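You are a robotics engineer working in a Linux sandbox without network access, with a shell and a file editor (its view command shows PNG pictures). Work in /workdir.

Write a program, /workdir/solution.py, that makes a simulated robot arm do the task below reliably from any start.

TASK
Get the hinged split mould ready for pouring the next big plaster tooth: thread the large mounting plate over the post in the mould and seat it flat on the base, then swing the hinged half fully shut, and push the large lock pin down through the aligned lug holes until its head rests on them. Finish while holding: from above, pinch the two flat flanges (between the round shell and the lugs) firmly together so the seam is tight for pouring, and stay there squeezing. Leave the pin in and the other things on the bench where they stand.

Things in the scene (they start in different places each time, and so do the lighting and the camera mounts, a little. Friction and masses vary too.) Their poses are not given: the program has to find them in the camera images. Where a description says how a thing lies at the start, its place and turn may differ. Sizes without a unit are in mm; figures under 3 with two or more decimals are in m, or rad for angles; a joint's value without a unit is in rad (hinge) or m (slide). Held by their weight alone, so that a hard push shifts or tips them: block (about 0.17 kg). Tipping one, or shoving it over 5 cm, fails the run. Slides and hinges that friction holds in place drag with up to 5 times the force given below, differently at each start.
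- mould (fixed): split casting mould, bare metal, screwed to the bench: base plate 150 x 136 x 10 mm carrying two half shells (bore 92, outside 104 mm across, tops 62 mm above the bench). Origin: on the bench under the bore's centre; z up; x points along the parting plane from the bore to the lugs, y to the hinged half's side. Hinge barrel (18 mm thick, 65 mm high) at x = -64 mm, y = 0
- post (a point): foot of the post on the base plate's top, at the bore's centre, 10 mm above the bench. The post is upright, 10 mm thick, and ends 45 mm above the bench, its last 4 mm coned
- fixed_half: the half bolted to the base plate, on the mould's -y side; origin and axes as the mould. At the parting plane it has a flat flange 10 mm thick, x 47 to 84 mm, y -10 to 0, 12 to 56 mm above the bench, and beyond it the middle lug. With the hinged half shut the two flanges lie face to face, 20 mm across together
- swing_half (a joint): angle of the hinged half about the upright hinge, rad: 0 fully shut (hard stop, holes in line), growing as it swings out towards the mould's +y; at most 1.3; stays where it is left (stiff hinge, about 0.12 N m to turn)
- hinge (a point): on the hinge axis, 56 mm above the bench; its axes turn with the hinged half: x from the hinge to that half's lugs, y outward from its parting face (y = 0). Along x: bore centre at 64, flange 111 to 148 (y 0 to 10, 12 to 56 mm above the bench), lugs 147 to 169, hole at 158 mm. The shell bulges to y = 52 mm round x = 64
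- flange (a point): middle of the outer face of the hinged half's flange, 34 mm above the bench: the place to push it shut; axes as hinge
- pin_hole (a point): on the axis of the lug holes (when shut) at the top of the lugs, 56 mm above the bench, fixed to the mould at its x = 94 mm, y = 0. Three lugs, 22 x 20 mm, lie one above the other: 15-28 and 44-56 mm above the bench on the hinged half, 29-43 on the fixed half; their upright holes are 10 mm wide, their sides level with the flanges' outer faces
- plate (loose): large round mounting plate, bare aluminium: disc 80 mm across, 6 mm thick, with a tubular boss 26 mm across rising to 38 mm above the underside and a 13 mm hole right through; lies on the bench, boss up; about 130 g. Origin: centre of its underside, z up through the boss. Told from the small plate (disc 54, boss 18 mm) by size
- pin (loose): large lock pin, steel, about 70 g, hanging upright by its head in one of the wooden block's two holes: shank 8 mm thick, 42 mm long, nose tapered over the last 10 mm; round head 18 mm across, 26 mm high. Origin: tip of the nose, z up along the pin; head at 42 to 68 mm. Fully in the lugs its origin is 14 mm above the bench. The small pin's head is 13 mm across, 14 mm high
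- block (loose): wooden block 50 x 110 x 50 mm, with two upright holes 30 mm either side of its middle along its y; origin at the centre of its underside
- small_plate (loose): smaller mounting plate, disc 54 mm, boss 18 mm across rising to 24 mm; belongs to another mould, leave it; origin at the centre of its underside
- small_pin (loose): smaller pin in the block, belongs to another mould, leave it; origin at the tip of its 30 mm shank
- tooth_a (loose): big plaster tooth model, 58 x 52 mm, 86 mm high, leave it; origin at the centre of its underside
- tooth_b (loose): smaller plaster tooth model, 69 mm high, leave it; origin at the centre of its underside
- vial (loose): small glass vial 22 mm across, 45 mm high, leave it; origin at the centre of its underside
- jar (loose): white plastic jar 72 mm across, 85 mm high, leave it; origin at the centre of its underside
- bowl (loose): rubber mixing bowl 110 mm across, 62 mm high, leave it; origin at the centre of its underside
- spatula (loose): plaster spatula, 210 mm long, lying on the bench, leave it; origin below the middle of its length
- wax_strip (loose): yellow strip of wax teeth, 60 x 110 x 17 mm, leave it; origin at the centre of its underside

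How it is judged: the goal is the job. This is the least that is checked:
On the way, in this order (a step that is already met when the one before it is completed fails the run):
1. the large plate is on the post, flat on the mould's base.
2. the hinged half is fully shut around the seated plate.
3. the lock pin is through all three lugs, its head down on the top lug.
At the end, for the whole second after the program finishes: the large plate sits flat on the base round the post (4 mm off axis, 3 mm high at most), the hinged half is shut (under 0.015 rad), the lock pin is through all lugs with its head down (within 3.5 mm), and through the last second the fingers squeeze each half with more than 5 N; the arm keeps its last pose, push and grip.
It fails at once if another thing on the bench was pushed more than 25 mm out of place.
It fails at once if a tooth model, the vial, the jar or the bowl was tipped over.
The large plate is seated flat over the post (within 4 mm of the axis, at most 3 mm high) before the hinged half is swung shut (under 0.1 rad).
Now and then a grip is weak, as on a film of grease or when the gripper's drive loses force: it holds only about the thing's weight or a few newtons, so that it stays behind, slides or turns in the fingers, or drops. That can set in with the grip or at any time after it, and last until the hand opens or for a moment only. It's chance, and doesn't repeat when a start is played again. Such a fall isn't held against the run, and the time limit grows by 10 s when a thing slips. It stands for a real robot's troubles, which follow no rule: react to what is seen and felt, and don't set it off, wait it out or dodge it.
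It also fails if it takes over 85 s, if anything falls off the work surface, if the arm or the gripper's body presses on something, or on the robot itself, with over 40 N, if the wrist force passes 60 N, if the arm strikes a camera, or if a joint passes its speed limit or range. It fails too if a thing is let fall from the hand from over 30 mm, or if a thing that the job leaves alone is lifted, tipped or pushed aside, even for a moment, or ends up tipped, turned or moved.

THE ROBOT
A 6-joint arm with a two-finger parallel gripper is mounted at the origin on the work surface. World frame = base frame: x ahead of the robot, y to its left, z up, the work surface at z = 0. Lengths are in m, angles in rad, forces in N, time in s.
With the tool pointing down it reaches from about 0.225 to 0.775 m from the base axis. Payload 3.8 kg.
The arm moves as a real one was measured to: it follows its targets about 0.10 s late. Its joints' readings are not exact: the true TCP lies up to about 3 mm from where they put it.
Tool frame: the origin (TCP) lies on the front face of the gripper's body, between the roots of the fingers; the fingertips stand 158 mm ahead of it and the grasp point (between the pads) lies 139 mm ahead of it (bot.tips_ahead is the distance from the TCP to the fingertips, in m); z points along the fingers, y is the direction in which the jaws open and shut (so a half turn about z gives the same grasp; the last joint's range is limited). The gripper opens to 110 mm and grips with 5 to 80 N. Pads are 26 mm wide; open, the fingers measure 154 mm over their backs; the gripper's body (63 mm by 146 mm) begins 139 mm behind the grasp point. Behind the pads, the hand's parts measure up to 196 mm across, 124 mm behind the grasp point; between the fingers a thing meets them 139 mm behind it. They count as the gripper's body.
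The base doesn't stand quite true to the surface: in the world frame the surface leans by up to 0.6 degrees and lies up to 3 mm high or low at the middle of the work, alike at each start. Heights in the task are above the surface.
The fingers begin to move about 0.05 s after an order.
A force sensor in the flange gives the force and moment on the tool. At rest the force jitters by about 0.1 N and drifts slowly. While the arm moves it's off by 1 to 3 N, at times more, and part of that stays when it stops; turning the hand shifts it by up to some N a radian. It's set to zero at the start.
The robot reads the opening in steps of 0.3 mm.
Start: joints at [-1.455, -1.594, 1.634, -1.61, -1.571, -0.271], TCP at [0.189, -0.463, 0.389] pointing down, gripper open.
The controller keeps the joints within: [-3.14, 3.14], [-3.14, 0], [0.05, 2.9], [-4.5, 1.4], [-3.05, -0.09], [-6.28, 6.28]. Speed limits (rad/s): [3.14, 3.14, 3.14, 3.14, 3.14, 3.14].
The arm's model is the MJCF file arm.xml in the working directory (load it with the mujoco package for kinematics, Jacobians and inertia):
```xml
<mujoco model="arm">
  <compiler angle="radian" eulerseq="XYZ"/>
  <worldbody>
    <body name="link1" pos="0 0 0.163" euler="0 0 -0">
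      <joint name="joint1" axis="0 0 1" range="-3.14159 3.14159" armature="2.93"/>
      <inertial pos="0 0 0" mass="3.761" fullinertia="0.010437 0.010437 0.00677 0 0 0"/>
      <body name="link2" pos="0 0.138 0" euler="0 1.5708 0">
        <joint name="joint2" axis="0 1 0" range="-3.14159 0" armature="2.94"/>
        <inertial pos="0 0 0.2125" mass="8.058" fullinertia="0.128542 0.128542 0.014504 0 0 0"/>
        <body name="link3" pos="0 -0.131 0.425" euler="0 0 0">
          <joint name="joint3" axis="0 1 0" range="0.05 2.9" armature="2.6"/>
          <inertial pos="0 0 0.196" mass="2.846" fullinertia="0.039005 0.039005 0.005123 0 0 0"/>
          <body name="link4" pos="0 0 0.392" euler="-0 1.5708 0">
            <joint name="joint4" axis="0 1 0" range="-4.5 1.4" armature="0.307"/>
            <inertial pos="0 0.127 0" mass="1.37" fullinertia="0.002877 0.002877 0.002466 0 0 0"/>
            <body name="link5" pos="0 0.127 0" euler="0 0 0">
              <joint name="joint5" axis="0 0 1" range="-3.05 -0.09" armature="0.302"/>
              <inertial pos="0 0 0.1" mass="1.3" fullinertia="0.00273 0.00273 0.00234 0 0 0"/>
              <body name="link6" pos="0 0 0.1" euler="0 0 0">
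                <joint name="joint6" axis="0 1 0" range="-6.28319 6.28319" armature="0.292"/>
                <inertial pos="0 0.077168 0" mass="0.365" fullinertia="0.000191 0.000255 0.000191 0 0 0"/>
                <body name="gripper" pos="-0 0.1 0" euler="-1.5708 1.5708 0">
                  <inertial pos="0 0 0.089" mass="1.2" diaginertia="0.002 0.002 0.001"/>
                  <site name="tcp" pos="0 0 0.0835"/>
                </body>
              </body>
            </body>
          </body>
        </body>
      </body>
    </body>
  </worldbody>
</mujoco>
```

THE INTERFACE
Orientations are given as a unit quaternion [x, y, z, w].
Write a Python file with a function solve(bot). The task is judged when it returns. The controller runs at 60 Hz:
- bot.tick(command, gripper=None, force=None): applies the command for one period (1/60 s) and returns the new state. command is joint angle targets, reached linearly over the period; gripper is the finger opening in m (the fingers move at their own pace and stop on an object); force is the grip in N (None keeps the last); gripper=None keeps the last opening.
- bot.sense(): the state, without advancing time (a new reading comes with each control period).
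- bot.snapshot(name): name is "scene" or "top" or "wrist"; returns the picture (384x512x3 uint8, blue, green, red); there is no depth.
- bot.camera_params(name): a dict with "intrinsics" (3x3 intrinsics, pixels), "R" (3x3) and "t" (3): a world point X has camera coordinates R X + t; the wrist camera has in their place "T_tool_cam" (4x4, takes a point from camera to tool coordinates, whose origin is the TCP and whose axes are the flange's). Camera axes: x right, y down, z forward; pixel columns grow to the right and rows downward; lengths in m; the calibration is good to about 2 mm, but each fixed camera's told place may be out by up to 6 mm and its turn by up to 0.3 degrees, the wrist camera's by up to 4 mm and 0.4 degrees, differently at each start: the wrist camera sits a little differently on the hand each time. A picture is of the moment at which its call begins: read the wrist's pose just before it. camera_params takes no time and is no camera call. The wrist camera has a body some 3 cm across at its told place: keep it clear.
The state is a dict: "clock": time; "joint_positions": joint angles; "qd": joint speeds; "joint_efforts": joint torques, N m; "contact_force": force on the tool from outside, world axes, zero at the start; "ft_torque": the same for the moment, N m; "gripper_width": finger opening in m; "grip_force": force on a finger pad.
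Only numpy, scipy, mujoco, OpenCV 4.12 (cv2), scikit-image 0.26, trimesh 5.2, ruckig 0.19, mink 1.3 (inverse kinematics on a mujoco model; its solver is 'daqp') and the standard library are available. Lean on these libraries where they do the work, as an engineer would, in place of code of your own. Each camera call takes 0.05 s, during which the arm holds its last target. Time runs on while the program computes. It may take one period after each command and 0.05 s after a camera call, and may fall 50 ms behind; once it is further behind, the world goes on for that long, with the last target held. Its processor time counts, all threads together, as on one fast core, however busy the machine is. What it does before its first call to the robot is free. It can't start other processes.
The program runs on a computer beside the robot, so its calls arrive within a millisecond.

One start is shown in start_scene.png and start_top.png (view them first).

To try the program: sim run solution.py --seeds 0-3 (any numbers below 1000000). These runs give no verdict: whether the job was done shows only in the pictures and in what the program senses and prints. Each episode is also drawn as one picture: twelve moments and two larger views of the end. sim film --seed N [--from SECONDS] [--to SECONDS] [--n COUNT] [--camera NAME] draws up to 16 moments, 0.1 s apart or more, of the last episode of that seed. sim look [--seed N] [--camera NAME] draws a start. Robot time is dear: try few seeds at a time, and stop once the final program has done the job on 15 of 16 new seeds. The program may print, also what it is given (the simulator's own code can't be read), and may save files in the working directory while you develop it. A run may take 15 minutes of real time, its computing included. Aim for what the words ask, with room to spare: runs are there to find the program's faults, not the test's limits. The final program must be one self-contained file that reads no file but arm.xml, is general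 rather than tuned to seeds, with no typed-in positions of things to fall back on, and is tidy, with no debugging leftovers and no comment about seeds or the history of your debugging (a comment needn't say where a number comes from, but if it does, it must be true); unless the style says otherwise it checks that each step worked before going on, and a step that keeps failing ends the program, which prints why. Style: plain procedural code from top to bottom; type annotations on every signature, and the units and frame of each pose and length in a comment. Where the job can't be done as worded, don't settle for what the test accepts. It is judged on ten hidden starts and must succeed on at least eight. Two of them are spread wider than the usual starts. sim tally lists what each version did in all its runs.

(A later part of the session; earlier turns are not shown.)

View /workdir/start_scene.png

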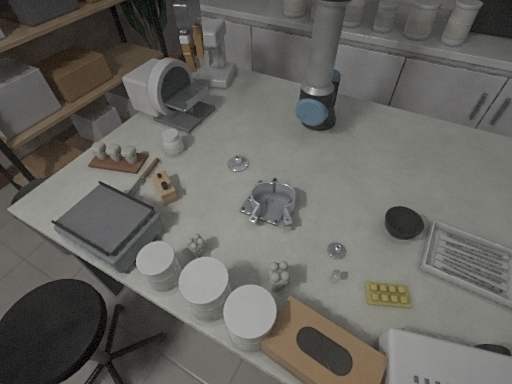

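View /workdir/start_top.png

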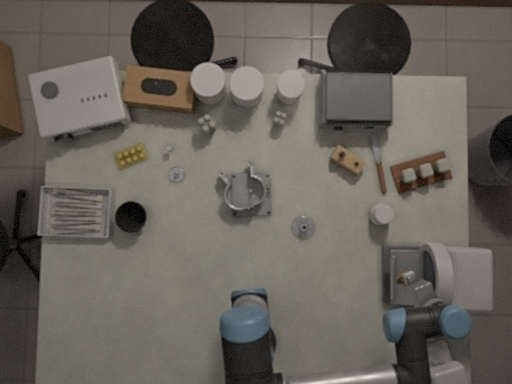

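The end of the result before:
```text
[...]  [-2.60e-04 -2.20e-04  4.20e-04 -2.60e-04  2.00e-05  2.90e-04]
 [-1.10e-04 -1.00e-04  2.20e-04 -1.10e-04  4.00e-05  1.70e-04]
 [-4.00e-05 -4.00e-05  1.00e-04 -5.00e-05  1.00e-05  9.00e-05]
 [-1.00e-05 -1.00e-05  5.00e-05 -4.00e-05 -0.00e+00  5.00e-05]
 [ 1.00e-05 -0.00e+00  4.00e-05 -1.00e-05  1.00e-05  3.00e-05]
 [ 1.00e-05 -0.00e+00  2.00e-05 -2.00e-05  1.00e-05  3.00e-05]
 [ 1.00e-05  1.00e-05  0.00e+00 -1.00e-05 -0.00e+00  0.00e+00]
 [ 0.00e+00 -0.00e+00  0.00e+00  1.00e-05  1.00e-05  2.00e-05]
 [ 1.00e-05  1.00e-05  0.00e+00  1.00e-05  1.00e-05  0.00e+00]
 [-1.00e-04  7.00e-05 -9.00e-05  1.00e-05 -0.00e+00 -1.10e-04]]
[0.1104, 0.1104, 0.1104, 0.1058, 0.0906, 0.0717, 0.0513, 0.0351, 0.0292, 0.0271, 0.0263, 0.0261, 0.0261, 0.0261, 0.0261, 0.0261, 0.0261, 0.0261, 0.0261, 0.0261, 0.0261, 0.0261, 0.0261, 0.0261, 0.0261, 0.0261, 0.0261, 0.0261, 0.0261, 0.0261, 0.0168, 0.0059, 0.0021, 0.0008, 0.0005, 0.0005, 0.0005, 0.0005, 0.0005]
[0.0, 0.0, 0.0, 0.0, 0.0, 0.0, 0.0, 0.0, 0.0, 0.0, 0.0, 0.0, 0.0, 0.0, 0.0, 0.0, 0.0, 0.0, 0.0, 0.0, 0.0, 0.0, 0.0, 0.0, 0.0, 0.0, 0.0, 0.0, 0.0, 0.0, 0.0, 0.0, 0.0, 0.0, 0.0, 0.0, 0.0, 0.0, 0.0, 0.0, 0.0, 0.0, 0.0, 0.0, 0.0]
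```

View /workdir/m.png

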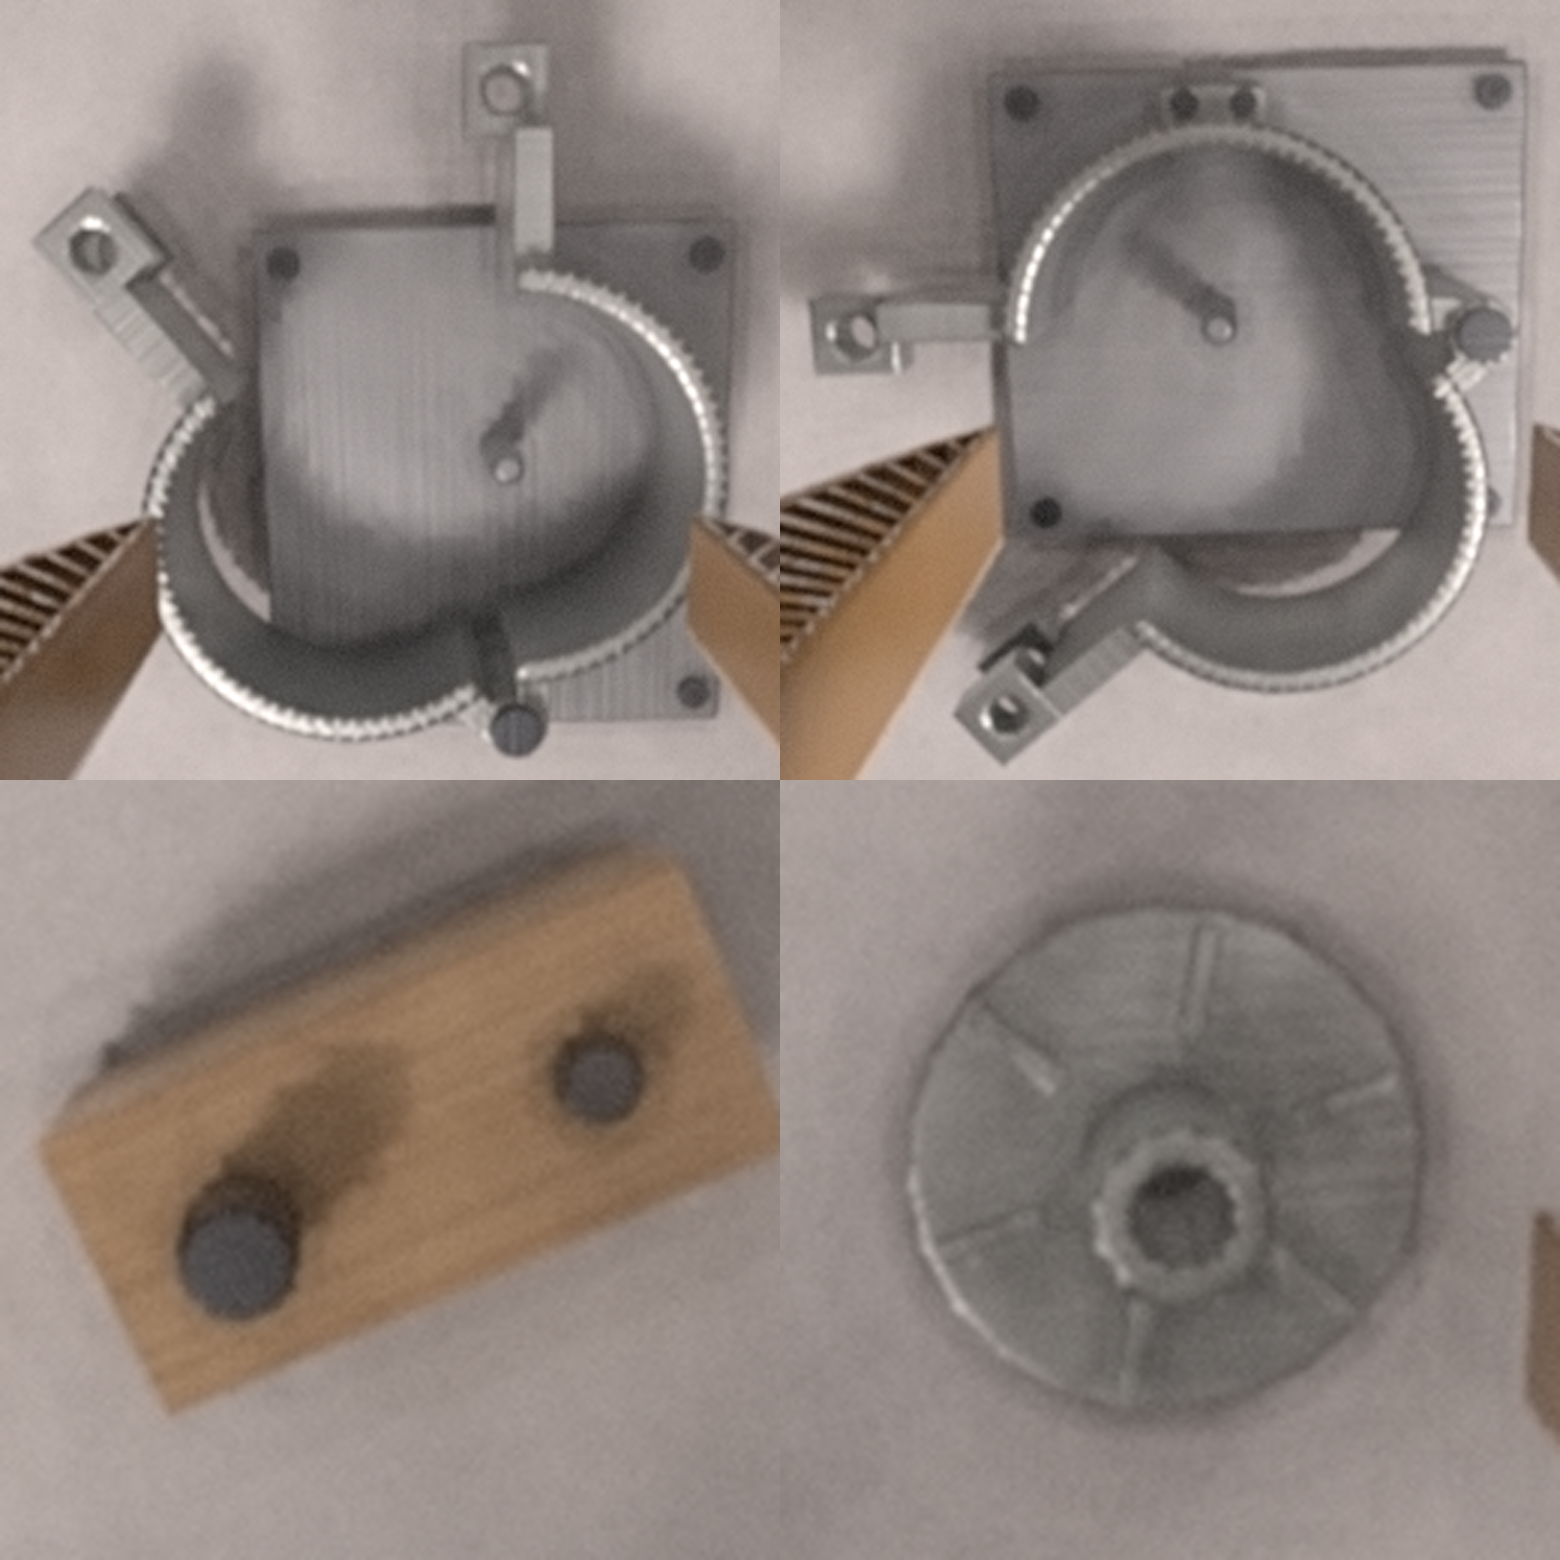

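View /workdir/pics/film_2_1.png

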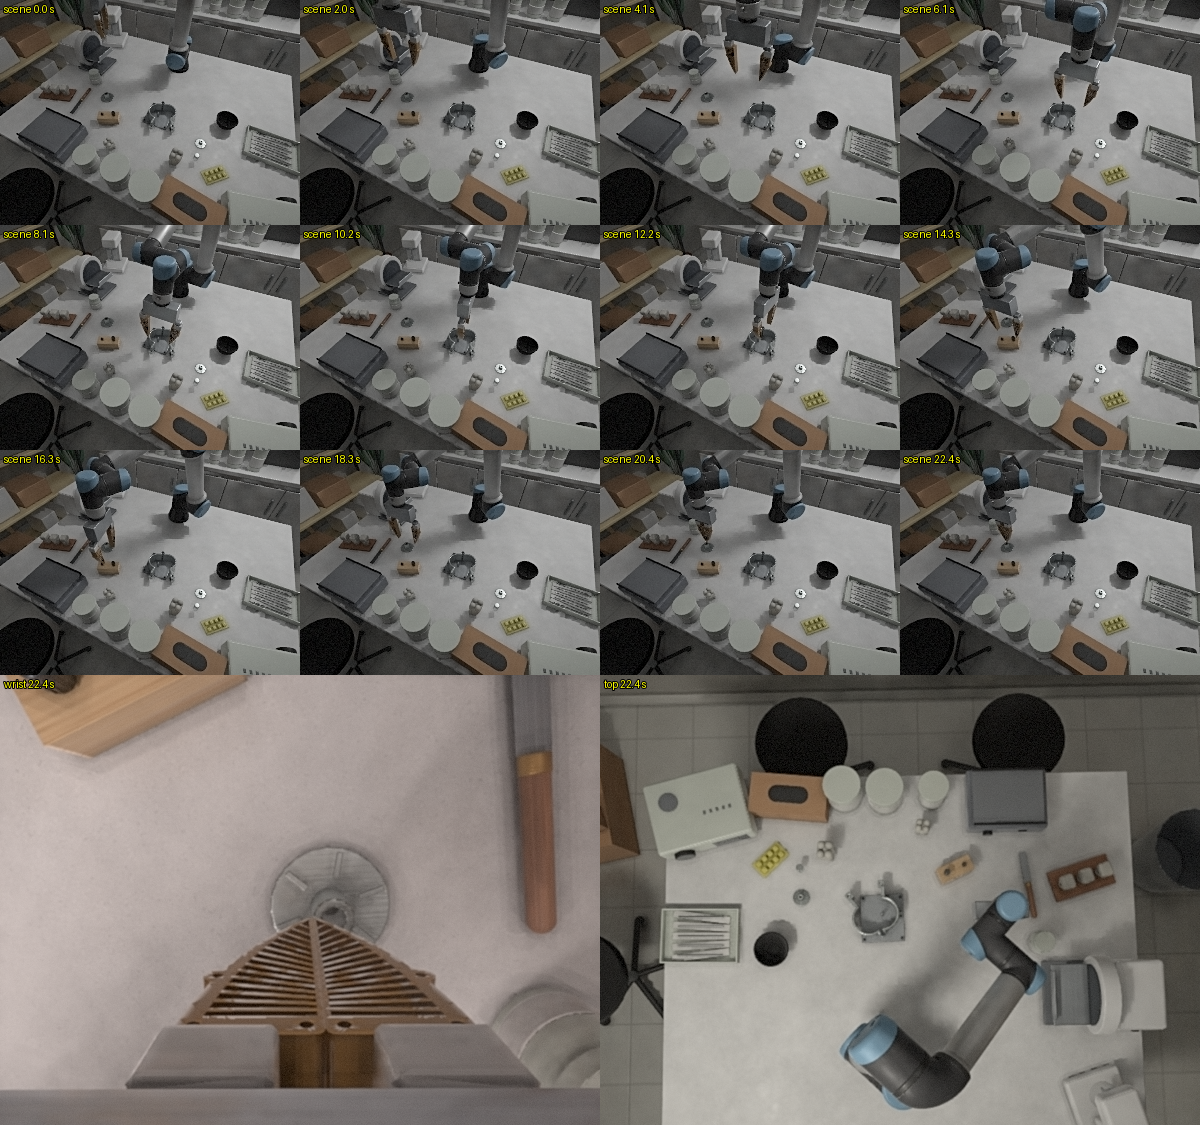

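```bash
cd /workdir; for s in $(seq 28 51); do sim look --seed $s --camera top; done | tail -1
cat > dev/v0.py <<'E'
import numpy as np, cv2
from scipy.spatial.transform import Rotation as Rot
from scipy.optimize import least_squares
from scipy.ndimage import maximum_filter
MM=1e-3
def pose(p,rv=(0,0,0)):
    T=np.eye(4); T[:3,:3]=Rot.from_rotvec(rv).as_matrix(); T[:3,3]=p; return T
def arc(cx,cy,z,r,a0=0,a1=2*np.pi,step=2.0):
    n=max(int(r*abs(a1-a0)/step),8); a=a0+(np.arange(n)+.5)/n*(a1-a0)
    return np.c_[(cx+r*np.cos(a))*MM,(cy+r*np.sin(a))*MM,np.full(n,z*MM),-np.sin(a),np.cos(a),0*a]
def path(z,*c,step=2.0):
    out=[]
    for a,b in zip(c,c[1:]):
        a=np.array([*a,z],float);b=np.array([*b,z],float);L=np.linalg.norm(b-a);n=max(int(L/step),2);u=(np.arange(n)[:,None]+.5)/n
        out.append(np.c_[(a+u*(b-a))*MM,np.tile((b-a)/L,(n,1))])
    return np.vstack(out)
def moved(T,E): return np.c_[E[:,:3]@T[:3,:3].T+T[:3,3],E[:,3:6]@T[:3,:3].T]
FIX=np.vstack([arc(0,0,62,52,-2.9,-.2),arc(0,0,62,46,-3.1,-.05),path(56,(53,0),(83,0)),path(56,(53,-10),(83,-10)),path(43,(86,-10),(105,-10),(105,10),(85,10)),arc(94,0,43,5),arc(-64,0,65,9)])
BASE=path(10,(68,68),(68,-68),(-82,-68),(-82,20),step=4)
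SW=np.vstack([arc(64,0,62,52,.2,2.9),arc(64,0,62,46,.05,3.1),path(56,(117,0),(146,0)),path(56,(117,10),(169,10),(169,-10),(147,-10)),arc(158,0,56,5)])
def mould(a): return np.vstack([FIX,BASE,moved(pose([-.064,0,0],[0,0,a]),SW)])
PLATE=np.vstack([arc(0,0,6,40),arc(0,0,38,13,step=1.5),arc(0,0,38,6.5,step=1)])
SPLATE=np.vstack([arc(0,0,5,27),arc(0,0,24,9,step=1.5)])
BLOCK=np.vstack([path(50,(25,55),(-25,55),(-25,-55),(25,-55),(25,55)),arc(0,30,76,9,step=1),arc(0,-30,64,6.5,step=1)])
def field(img,K,C,centre,half,res,sig=1.0,tau=2.0):
    # C: camera->world
    W=np.linalg.inv(C); o=np.array([centre[0]-half[0],centre[1]-half[1],centre[2]])
    H=K@np.c_[W[:3,0]*res,W[:3,1]*res,W[:3,:3]@o+W[:3,3]]
    size=(int(2*half[0]/res)+1,int(2*half[1]/res)+1)
    f=cv2.warpPerspective(np.log(img.astype(np.float32)+20)*100,H,size,flags=cv2.INTER_LINEAR|cv2.WARP_INVERSE_MAP,borderMode=cv2.BORDER_REPLICATE)
    f=cv2.GaussianBlur(f,None,sig)
    gx=cv2.Sobel(f,-1,1,0,scale=1/8);gy=cv2.Sobel(f,-1,0,1,scale=1/8)
    a=(gx*gx).mean(2);b=(gy*gy).mean(2);c=(gx*gy).mean(2);n=a+b+tau**2
    return (a-b)/n,2*c/n,o
def search(img,K,C,shapes,centre,half,res,n=3,sig=1.0,tau=2.0):
    R=max(np.linalg.norm(s[:,:2],axis=1).max() for s in shapes)+.02; r=int(R/res)+1
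    fc,fs,o=field(img,K,C,centre,np.array(half)+r*res,res,sig,tau); e=C[:3,3]; best=None
    for i,s in enumerate(shapes):
        P=s[:,:3]+[centre[0],centre[1],0]; P=e+(P-e)*((centre[2]-e[2])/(P[:,2:]-e[2]))
        ij=np.clip(np.round((P[:,:2]-centre[:2])/res).astype(int)+r,0,2*r); th=2*np.arctan2(s[:,4],s[:,3])+np.pi
        kc=np.zeros((2*r+1,2*r+1),np.float32);ks=kc.copy()
        np.add.at(kc,(ij[:,1],ij[:,0]),np.cos(th)/len(s));np.add.at(ks,(ij[:,1],ij[:,0]),np.sin(th)/len(s))
        sc=cv2.matchTemplate(fc,kc,cv2.TM_CCORR)+cv2.matchTemplate(fs,ks,cv2.TM_CCORR)
        if best is None: best=sc;arg=np.zeros(sc.shape,int)
        else: arg[sc>best]=i;best=np.maximum(best,sc)
    pk=np.argwhere(best==maximum_filter(best,int(.06/res)));pk=pk[np.argsort(-best[pk[:,0],pk[:,1]])][:n]
    return [(best[i,j],o[:2]+(np.array([j,i])+r)*res,arg[i,j]) for i,j in pk]
def project(K,C,P):
    X=(P-C[:3,3])@C[:3,:3]@K.T; return X[:,:2]/X[:,2:]
def draw(img,K,C,E,k=1,col=(0,0,255)):
    for u in project(K,C,E[:,:3]): cv2.circle(img,tuple(np.round((u+.5)*k-.5).astype(int).tolist()),0 if k<3 else 1,col,-1)
E
cat > dev/t0.py <<'E'
import sys; sys.path.insert(0,'dev')
from v0 import *
import pickle,time
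cv2.setNumThreads(1)
d=pickle.load(open('data/p1_1.pkl','rb')); c=d['cams']['top']; K=c['intrinsics']; C=np.eye(4); C[:3,:3]=c['R'].T; C[:3,3]=-c['R'].T@c['t']
ms=[moved(pose([0,0,0],[0,0,y]),mould(a)) for y in np.arange(-1.2,1.21,.1) for a in np.arange(.3,1.31,.125)]
bs=[moved(pose([0,0,0],[0,0,y]),BLOCK) for y in np.arange(0,6.28,.131)]
out=[]
for i in [1,4,7]+list(range(10,58)):
    im=cv2.imread(f'pics/look_{i}.png'); t=time.time()
    m=search(im,K,C,ms,np.array([.53,0,.05]),(.25,.35),.003,sig=.7,tau=3); t1=time.time()
    p=search(im,K,C,[PLATE],np.array([.53,0,.01]),(.25,.45),.002,tau=.7)
    b=search(im,K,C,bs,np.array([.53,0,.05]),(.25,.45),.003,tau=4); t2=time.time()
    print(i,*[np.round([x[0] for x in r],2) for r in (m,p,b)],round(t1-t,2),round(t2-t1,2))
    draw(im,K,C,moved(pose([*m[0][1],0]),ms[m[0][2]])[::3]);draw(im,K,C,moved(pose([*p[0][1],0]),PLATE)[::3],col=(0,255,0));draw(im,K,C,moved(pose([*b[0][1],0]),bs[b[0][2]])[::3],col=(255,0,0))
    out.append(im[90:260,120:410])
out+=[out[0]*0]*3
cv2.imwrite('m.png',np.vstack([np.hstack(out[i*6:i*6+6]) for i in range(9)]))
E
python dev/t0.py
```

View /workdir/m.png

```text
picture: /workdir/pics/look_57.png
1 [0.54 0.25 0.25] [0.66 0.58 0.58] [0.44 0.33 0.33] 1.28 0.16
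4 [0.53 0.43 0.27] [0.78 0.57 0.56] [0.63 0.37 0.37] 1.17 0.17
7 [0.52 0.38 0.31] [0.52 0.52 0.5 ] [0.51 0.39 0.33] 1.23 0.19
10 [0.45 0.25 0.25] [0.65 0.62 0.61] [0.44 0.33 0.3 ] 1.4 0.15
11 [0.59 0.31 0.22] [0.55 0.51 0.48] [0.45 0.35 0.34] 1.26 0.16
12 [0.45 0.19 0.18] [0.64 0.61 0.49] [0.47 0.32 0.28] 1.19 0.17
13 [0.53 0.27 0.24] [0.63 0.57 0.44] [0.58 0.4  0.34] 1.26 0.22
14 [0.45 0.23 0.22] [0.66 0.64 0.46] [0.5  0.35 0.33] 1.23 0.16
15 [0.47 0.26 0.21] [0.62 0.61 0.61] [0.44 0.34 0.32] 1.18 0.15
16 [0.54 0.26 0.25] [0.67 0.6  0.48] [0.46 0.37 0.3 ] 1.06 0.16
17 [0.44 0.29 0.24] [0.8  0.65 0.47] [0.42 0.35 0.32] 1.16 0.14
18 [0.45 0.28 0.26] [0.62 0.58 0.52] [0.62 0.39 0.34] 1.15 0.13
19 [0.49 0.33 0.23] [0.81 0.62 0.54] [0.42 0.37 0.36] 1.09 0.16
20 [0.5  0.27 0.23] [0.55 0.54 0.51] [0.6  0.38 0.38] 1.14 0.16
21 [0.42 0.26 0.25] [0.62 0.61 0.56] [0.54 0.4  0.37] 1.15 0.16
22 [0.52 0.25 0.25] [0.65 0.63 0.53] [0.64 0.34 0.34] 1.19 0.16
23 [0.57 0.41 0.31] [0.66 0.62 0.58] [0.56 0.33 0.32] 1.21 0.2
24 [0.42 0.3  0.28] [0.67 0.59 0.58] [0.48 0.34 0.34] 1.22 0.15
25 [0.53 0.22 0.21] [0.76 0.6  0.58] [0.53 0.29 0.29] 1.12 0.14
26 [0.44 0.27 0.2 ] [0.68 0.56 0.44] [0.55 0.34 0.3 ] 1.27 0.16
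27 [0.45 0.25 0.23] [0.49 0.49 0.46] [0.49 0.34 0.33] 1.18 0.15
28 [0.51 0.28 0.27] [0.76 0.55 0.45] [0.62 0.35 0.34] 1.23 0.17
29 [0.52 0.31 0.25] [0.62 0.58 0.55] [0.48 0.34 0.33] 1.12 0.19
30 [0.47 0.29 0.27] [0.74 0.57 0.56] [0.45 0.34 0.32] 1.27 0.16
31 [0.5  0.25 0.24] [0.57 0.5  0.47] [0.5  0.3  0.29] 1.31 0.15
32 [0.52 0.25 0.23] [0.61 0.58 0.56] [0.52 0.32 0.3 ] 1.19 0.14
33 [0.51 0.31 0.26] [0.76 0.53 0.49] [0.55 0.38 0.36] 1.13 0.16
34 [0.57 0.26 0.24] [0.62 0.59 0.48] [0.61 0.34 0.34] 1.18 0.15
35 [0.5  0.35 0.22] [0.62 0.5  0.48] [0.61 0.44 0.43] 1.09 0.15
36 [0.44 0.34 0.24] [0.56 0.51 0.44] [0.56 0.32 0.31] 1.11 0.15
37 [0.44 0.22 0.22] [0.62 0.61 0.53] [0.47 0.35 0.3 ] 1.14 0.18
38 [0.53 0.27 0.25] [0.77 0.66 0.55] [0.47 0.37 0.32] 1.32 0.17
39 [0.54 0.26 0.22] [0.64 0.57 0.47] [0.49 0.32 0.31] 1.34 0.13
40 [0.54 0.27 0.25] [0.59 0.53 0.43] [0.5  0.32 0.3 ] 1.24 0.15
41 [0.53 0.23 0.22] [0.63 0.61 0.48] [0.51 0.32 0.3 ] 1.11 0.18
42 [0.48 0.34 0.25] [0.6  0.54 0.46] [0.55 0.33 0.3 ] 1.12 0.15
43 [0.6  0.32 0.22] [0.65 0.59 0.56] [0.51 0.34 0.33] 1.09 0.15
44 [0.51 0.25 0.25] [0.62 0.5  0.49] [0.48 0.39 0.39] 1.23 0.17
45 [0.48 0.26 0.24] [0.58 0.56 0.5 ] [0.5  0.42 0.39] 1.26 0.11
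46 [0.53 0.41 0.22] [0.6  0.6  0.57] [0.45 0.33 0.33] 0.93 0.14
47 [0.5  0.25 0.22] [0.69 0.55 0.48] [0.52 0.31 0.3 ] 1.05 0.14
48 [0.55 0.23 0.23] [0.56 0.51 0.43] [0.49 0.37 0.33] 1.1 0.15
49 [0.59 0.23 0.18] [0.56 0.52 0.5 ] [0.47 0.35 0.33] 1.12 0.16
50 [0.48 0.42 0.22] [0.6  0.59 0.57] [0.54 0.35 0.33] 1.26 0.18
51 [0.54 0.2  0.19] [0.63 0.52 0.46] [0.43 0.33 0.32] 1.2 0.15
52 [0.5  0.28 0.2 ] [0.61 0.53 0.52] [0.49 0.38 0.36] 1.04 0.12
53 [0.51 0.33 0.24] [0.58 0.53 0.47] [0.53 0.39 0.31] 0.76 0.13
54 [0.5  0.43 0.23] [0.62 0.54 0.51] [0.55 0.4  0.39] 0.82 0.14
55 [0.53 0.27 0.21] [0.56 0.5  0.49] [0.55 0.33 0.33] 1.23 0.18
56 [0.45 0.28 0.24] [0.6  0.54 0.49] [0.52 0.39 0.35] 1.28 0.2
57 [0.51 0.25 0.24] [0.61 0.55 0.53] [0.46 0.39 0.3 ] 1.38 0.18
```

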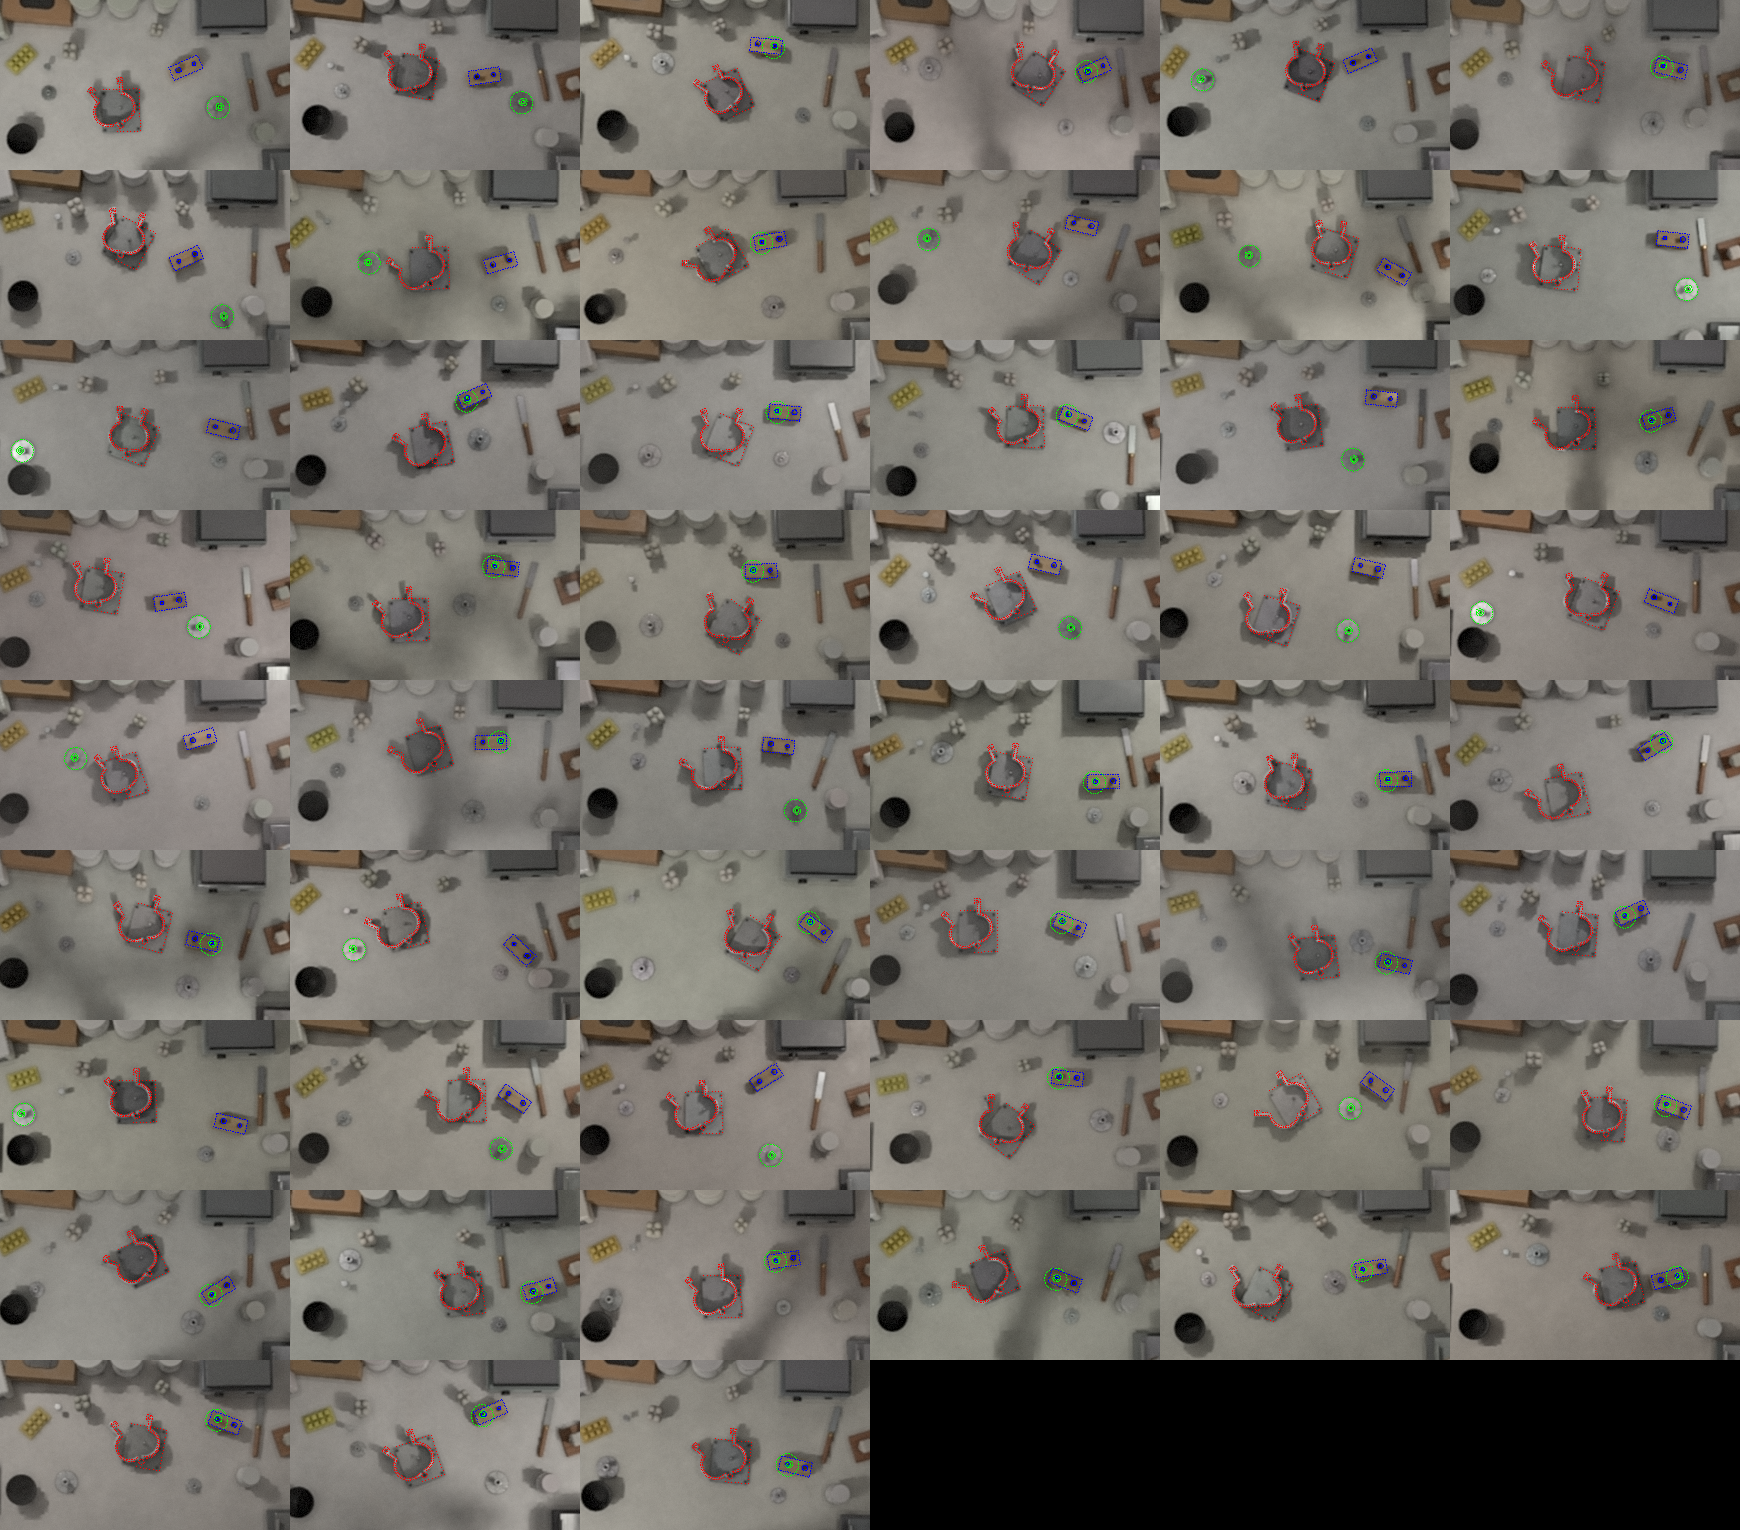

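```bash
cd /workdir; cat > dev/t1.py <<'E'
import sys; sys.path.insert(0,'dev')
from v0 import *
import pickle,time
cv2.setNumThreads(1)
d=pickle.load(open('data/p1_1.pkl','rb')); c=d['cams']['top']; K=c['intrinsics']; C=np.eye(4); C[:3,:3]=c['R'].T; C[:3,3]=-c['R'].T@c['t']
ms=[moved(pose([0,0,0],[0,0,y]),mould(a)) for y in np.arange(-1.2,1.21,.15) for a in np.arange(.3,1.31,.2)]
bs=[moved(pose([0,0,0],[0,0,y]),BLOCK) for y in np.arange(0,6.28,.131)]
PL=np.vstack([arc(0,0,6,40),arc(0,0,38,9,step=2)])
out=[]
for i in [1,4,7]+list(range(10,58)):
    im=cv2.imread(f'pics/look_{i}.png'); t=time.time()
    m=search(im,K,C,ms,np.array([.53,0,.05]),(.25,.35),.004,sig=.7,tau=3); t1=time.time()
    p=search(im,K,C,[PL],np.array([.53,0,.01]),(.25,.45),.002,tau=.5,sig=1.2,n=10)
    b=search(im,K,C,bs,np.array([.53,0,.05]),(.25,.45),.003,tau=4); t2=time.time()
    p=[x for x in p if np.linalg.norm(x[1]-b[0][1])>.06 and np.linalg.norm(x[1]-m[0][1])>.1][:3]
    print(i,*[np.round([x[0] for x in r],2) for r in (m,p,b)],round(t1-t,2),round(t2-t1,2),m[0][1].round(2),p[0][1].round(2),b[0][1].round(2))
    draw(im,K,C,moved(pose([*m[0][1],0]),ms[m[0][2]])[::3]);draw(im,K,C,moved(pose([*p[0][1],0]),PL)[::6],col=(0,255,0));draw(im,K,C,moved(pose([*p[1][1],0]),PL)[::6],col=(255,0,255))
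    out.append(im[90:260,120:410])
out+=[out[0]*0]*3
cv2.imwrite('m.png',np.vstack([np.hstack(out[i*6:i*6+6]) for i in range(9)]))
E
python dev/t1.py
```

View /workdir/m.png

```text
1 [0.58 0.25 0.21] [0.71 0.54 0.53] [0.44 0.33 0.33] 0.2 0.11 [0.49 0.07] [ 0.49 -0.28] [ 0.62 -0.16]
4 [0.5  0.43 0.3 ] [0.81 0.55 0.52] [0.63 0.37 0.37] 0.19 0.12 [0.61 0.04] [ 0.5  -0.32] [ 0.6  -0.19]
7 [0.56 0.39 0.35] [0.68 0.57 0.55] [0.51 0.39 0.33] 0.19 0.12 [ 0.54 -0.03] [0.65 0.2 ] [ 0.7  -0.17]
10 [0.43 0.25 0.25] [0.59 0.48 0.47] [0.44 0.33 0.3 ] 0.19 0.11 [ 0.6  -0.11] [0.63 0.29] [ 0.62 -0.3 ]
11 [0.54 0.35 0.24] [0.65 0.6  0.55] [0.45 0.35 0.34] 0.18 0.11 [ 0.62 -0.04] [ 0.39 -0.37] [ 0.65 -0.21]
12 [0.47 0.22 0.22] [0.66 0.53 0.51] [0.47 0.32 0.28] 0.19 0.13 [0.6  0.02] [ 0.43 -0.22] [ 0.62 -0.29]
13 [0.49 0.29 0.27] [0.68 0.52 0.51] [0.58 0.4  0.34] 0.2 0.11 [0.62 0.03] [ 0.35 -0.29] [ 0.55 -0.16]
14 [0.39 0.26 0.25] [0.68 0.59 0.57] [0.5  0.35 0.33] 0.19 0.11 [0.53 0.  ] [0.55 0.22] [ 0.54 -0.25]
15 [0.49 0.26 0.21] [0.73 0.59 0.54] [0.44 0.34 0.32] 0.19 0.11 [ 0.57 -0.01] [ 0.38 -0.19] [ 0.61 -0.18]
16 [0.5  0.3  0.25] [0.73 0.54 0.51] [0.46 0.37 0.3 ] 0.19 0.12 [ 0.57 -0.1 ] [0.64 0.29] [ 0.67 -0.26]
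17 [0.36 0.31 0.25] [0.87 0.55 0.53] [0.42 0.35 0.32] 0.18 0.11 [ 0.58 -0.13] [0.57 0.18] [ 0.5  -0.33]
18 [0.49 0.34 0.28] [0.86 0.55 0.49] [0.62 0.39 0.34] 0.19 0.11 [0.54 0.11] [ 0.44 -0.34] [ 0.62 -0.29]
19 [0.51 0.33 0.25] [0.93 0.63 0.56] [0.42 0.37 0.36] 0.19 0.12 [0.53 0.02] [0.49 0.42] [ 0.55 -0.29]
20 [0.55 0.35 0.29] [0.68 0.5  0.49] [0.6  0.38 0.38] 0.2 0.11 [ 0.51 -0.  ] [ 0.51 -0.18] [ 0.67 -0.16]
21 [0.43 0.29 0.28] [0.68 0.56 0.48] [0.54 0.4  0.37] 0.2 0.12 [ 0.53 -0.03] [0.46 0.26] [ 0.61 -0.23]
22 [0.43 0.39 0.25] [0.84 0.52 0.51] [0.64 0.34 0.34] 0.22 0.12 [ 0.57 -0.06] [ 0.54 -0.37] [ 0.59 -0.23]
23 [0.54 0.42 0.27] [0.75 0.57 0.56] [0.56 0.33 0.32] 0.2 0.12 [ 0.58 -0.01] [ 0.44 -0.19] [ 0.66 -0.29]
24 [0.47 0.34 0.29] [0.71 0.56 0.55] [0.48 0.34 0.34] 0.19 0.12 [0.57 0.05] [ 0.44 -0.2 ] [ 0.59 -0.24]
25 [0.46 0.35 0.24] [0.89 0.55 0.51] [0.53 0.29 0.29] 0.22 0.11 [0.6  0.13] [ 0.45 -0.21] [ 0.54 -0.11]
26 [0.41 0.31 0.21] [0.63 0.54 0.51] [0.55 0.34 0.3 ] 0.19 0.12 [0.49 0.08] [ 0.53 -0.12] [ 0.66 -0.26]
27 [0.47 0.29 0.28] [0.56 0.49 0.47] [0.49 0.34 0.33] 0.19 0.11 [ 0.46 -0.05] [0.46 0.25] [ 0.65 -0.15]
28 [0.46 0.31 0.26] [0.82 0.56 0.53] [0.62 0.35 0.34] 0.18 0.11 [ 0.56 -0.  ] [ 0.45 -0.21] [ 0.67 -0.13]
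29 [0.46 0.34 0.28] [0.76 0.53 0.52] [0.48 0.34 0.33] 0.19 0.11 [0.49 0.09] [ 0.44 -0.17] [ 0.66 -0.24]
30 [0.47 0.33 0.31] [0.94 0.61 0.52] [0.45 0.34 0.32] 0.19 0.11 [ 0.55 -0.02] [0.51 0.39] [ 0.54 -0.25]
31 [0.47 0.29 0.28] [0.68 0.47 0.47] [0.5  0.3  0.29] 0.18 0.11 [0.54 0.06] [0.6  0.23] [ 0.66 -0.21]
32 [0.5  0.3  0.25] [0.61 0.49 0.48] [0.52 0.32 0.3 ] 0.19 0.11 [0.63 0.  ] [ 0.4  -0.15] [ 0.64 -0.22]
33 [0.48 0.36 0.29] [0.85 0.53 0.52] [0.55 0.38 0.36] 0.18 0.12 [ 0.57 -0.01] [ 0.4  -0.26] [ 0.63 -0.21]
34 [0.47 0.3  0.29] [0.54 0.53 0.49] [0.61 0.34 0.34] 0.26 0.12 [0.54 0.  ] [0.62 0.25] [ 0.5  -0.32]
35 [0.47 0.37 0.24] [0.66 0.56 0.56] [0.61 0.44 0.43] 0.2 0.11 [0.51 0.03] [0.51 0.2 ] [ 0.51 -0.33]
36 [0.42 0.4  0.26] [0.53 0.5  0.49] [0.56 0.32 0.31] 0.19 0.11 [0.47 0.09] [0.52 0.33] [ 0.63 -0.23]
37 [0.44 0.28 0.23] [0.53 0.47 0.46] [0.47 0.35 0.3 ] 0.18 0.11 [ 0.6  -0.03] [ 0.38 -0.17] [ 0.54 -0.22]
38 [0.51 0.29 0.26] [0.92 0.6  0.58] [0.47 0.37 0.32] 0.19 0.12 [0.61 0.08] [0.52 0.27] [ 0.51 -0.31]
39 [0.58 0.25 0.25] [0.7  0.56 0.55] [0.49 0.32 0.31] 0.2 0.12 [ 0.55 -0.12] [0.46 0.28] [ 0.59 -0.34]
40 [0.5  0.31 0.24] [0.64 0.52 0.49] [0.5  0.32 0.3 ] 0.21 0.12 [0.6  0.11] [ 0.45 -0.27] [ 0.6  -0.21]
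41 [0.44 0.28 0.25] [0.65 0.49 0.47] [0.51 0.32 0.3 ] 0.2 0.12 [ 0.5  -0.06] [ 0.55 -0.22] [ 0.46 -0.33]
42 [0.49 0.37 0.29] [0.61 0.49 0.47] [0.55 0.33 0.3 ] 0.19 0.11 [0.58 0.04] [ 0.48 -0.22] [ 0.64 -0.15]
43 [0.58 0.35 0.3 ] [0.76 0.54 0.53] [0.51 0.34 0.33] 0.2 0.11 [0.59 0.01] [0.54 0.42] [ 0.5  -0.32]
44 [0.5  0.29 0.29] [0.82 0.55 0.51] [0.48 0.39 0.39] 0.19 0.12 [ 0.59 -0.13] [ 0.41 -0.25] [ 0.58 -0.3 ]
45 [0.41 0.28 0.27] [0.67 0.52 0.52] [0.5  0.42 0.39] 0.19 0.11 [0.56 0.05] [ 0.39 -0.18] [ 0.66 -0.17]
46 [0.5  0.42 0.25] [0.68 0.6  0.51] [0.45 0.33 0.33] 0.2 0.12 [ 0.49 -0.  ] [ 0.51 -0.33] [ 0.66 -0.2 ]
47 [0.46 0.27 0.26] [0.84 0.58 0.5 ] [0.52 0.31 0.3 ] 0.2 0.12 [0.59 0.03] [ 0.56 -0.18] [ 0.63 -0.27]
48 [0.47 0.28 0.26] [0.59 0.57 0.56] [0.49 0.37 0.33] 0.19 0.12 [ 0.52 -0.06] [ 0.44 -0.28] [ 0.55 -0.29]
49 [0.58 0.27 0.22] [0.62 0.54 0.53] [0.47 0.35 0.33] 0.21 0.14 [ 0.64 -0.01] [0.45 0.44] [ 0.51 -0.27]
50 [0.46 0.43 0.25] [0.77 0.62 0.57] [0.54 0.35 0.33] 0.2 0.14 [ 0.51 -0.12] [0.63 0.29] [ 0.51 -0.38]
51 [0.52 0.23 0.22] [0.55 0.55 0.55] [0.43 0.33 0.32] 0.32 0.17 [ 0.5 -0. ] [0.38 0.43] [ 0.62 -0.23]
52 [0.51 0.28 0.23] [0.64 0.57 0.52] [0.49 0.38 0.36] 0.3 0.17 [0.58 0.05] [0.51 0.28] [ 0.54 -0.19]
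53 [0.49 0.36 0.32] [0.59 0.53 0.48] [0.53 0.39 0.31] 0.27 0.11 [0.52 0.11] [ 0.43 -0.42] [ 0.59 -0.25]
54 [0.52 0.44 0.31] [0.63 0.6  0.55] [0.55 0.4  0.39] 0.19 0.11 [ 0.54 -0.11] [0.65 0.19] [ 0.55 -0.27]
55 [0.5  0.28 0.25] [0.62 0.56 0.54] [0.55 0.33 0.33] 0.19 0.11 [ 0.57 -0.02] [0.44 0.42] [ 0.64 -0.3 ]
56 [0.42 0.31 0.24] [0.54 0.53 0.53] [0.52 0.39 0.35] 0.19 0.11 [0.52 0.05] [0.66 0.42] [ 0.68 -0.22]
57 [0.49 0.32 0.27] [0.67 0.58 0.52] [0.46 0.39 0.3 ] 0.19 0.11 [ 0.52 -0.04] [0.5  0.41] [ 0.49 -0.26]
```

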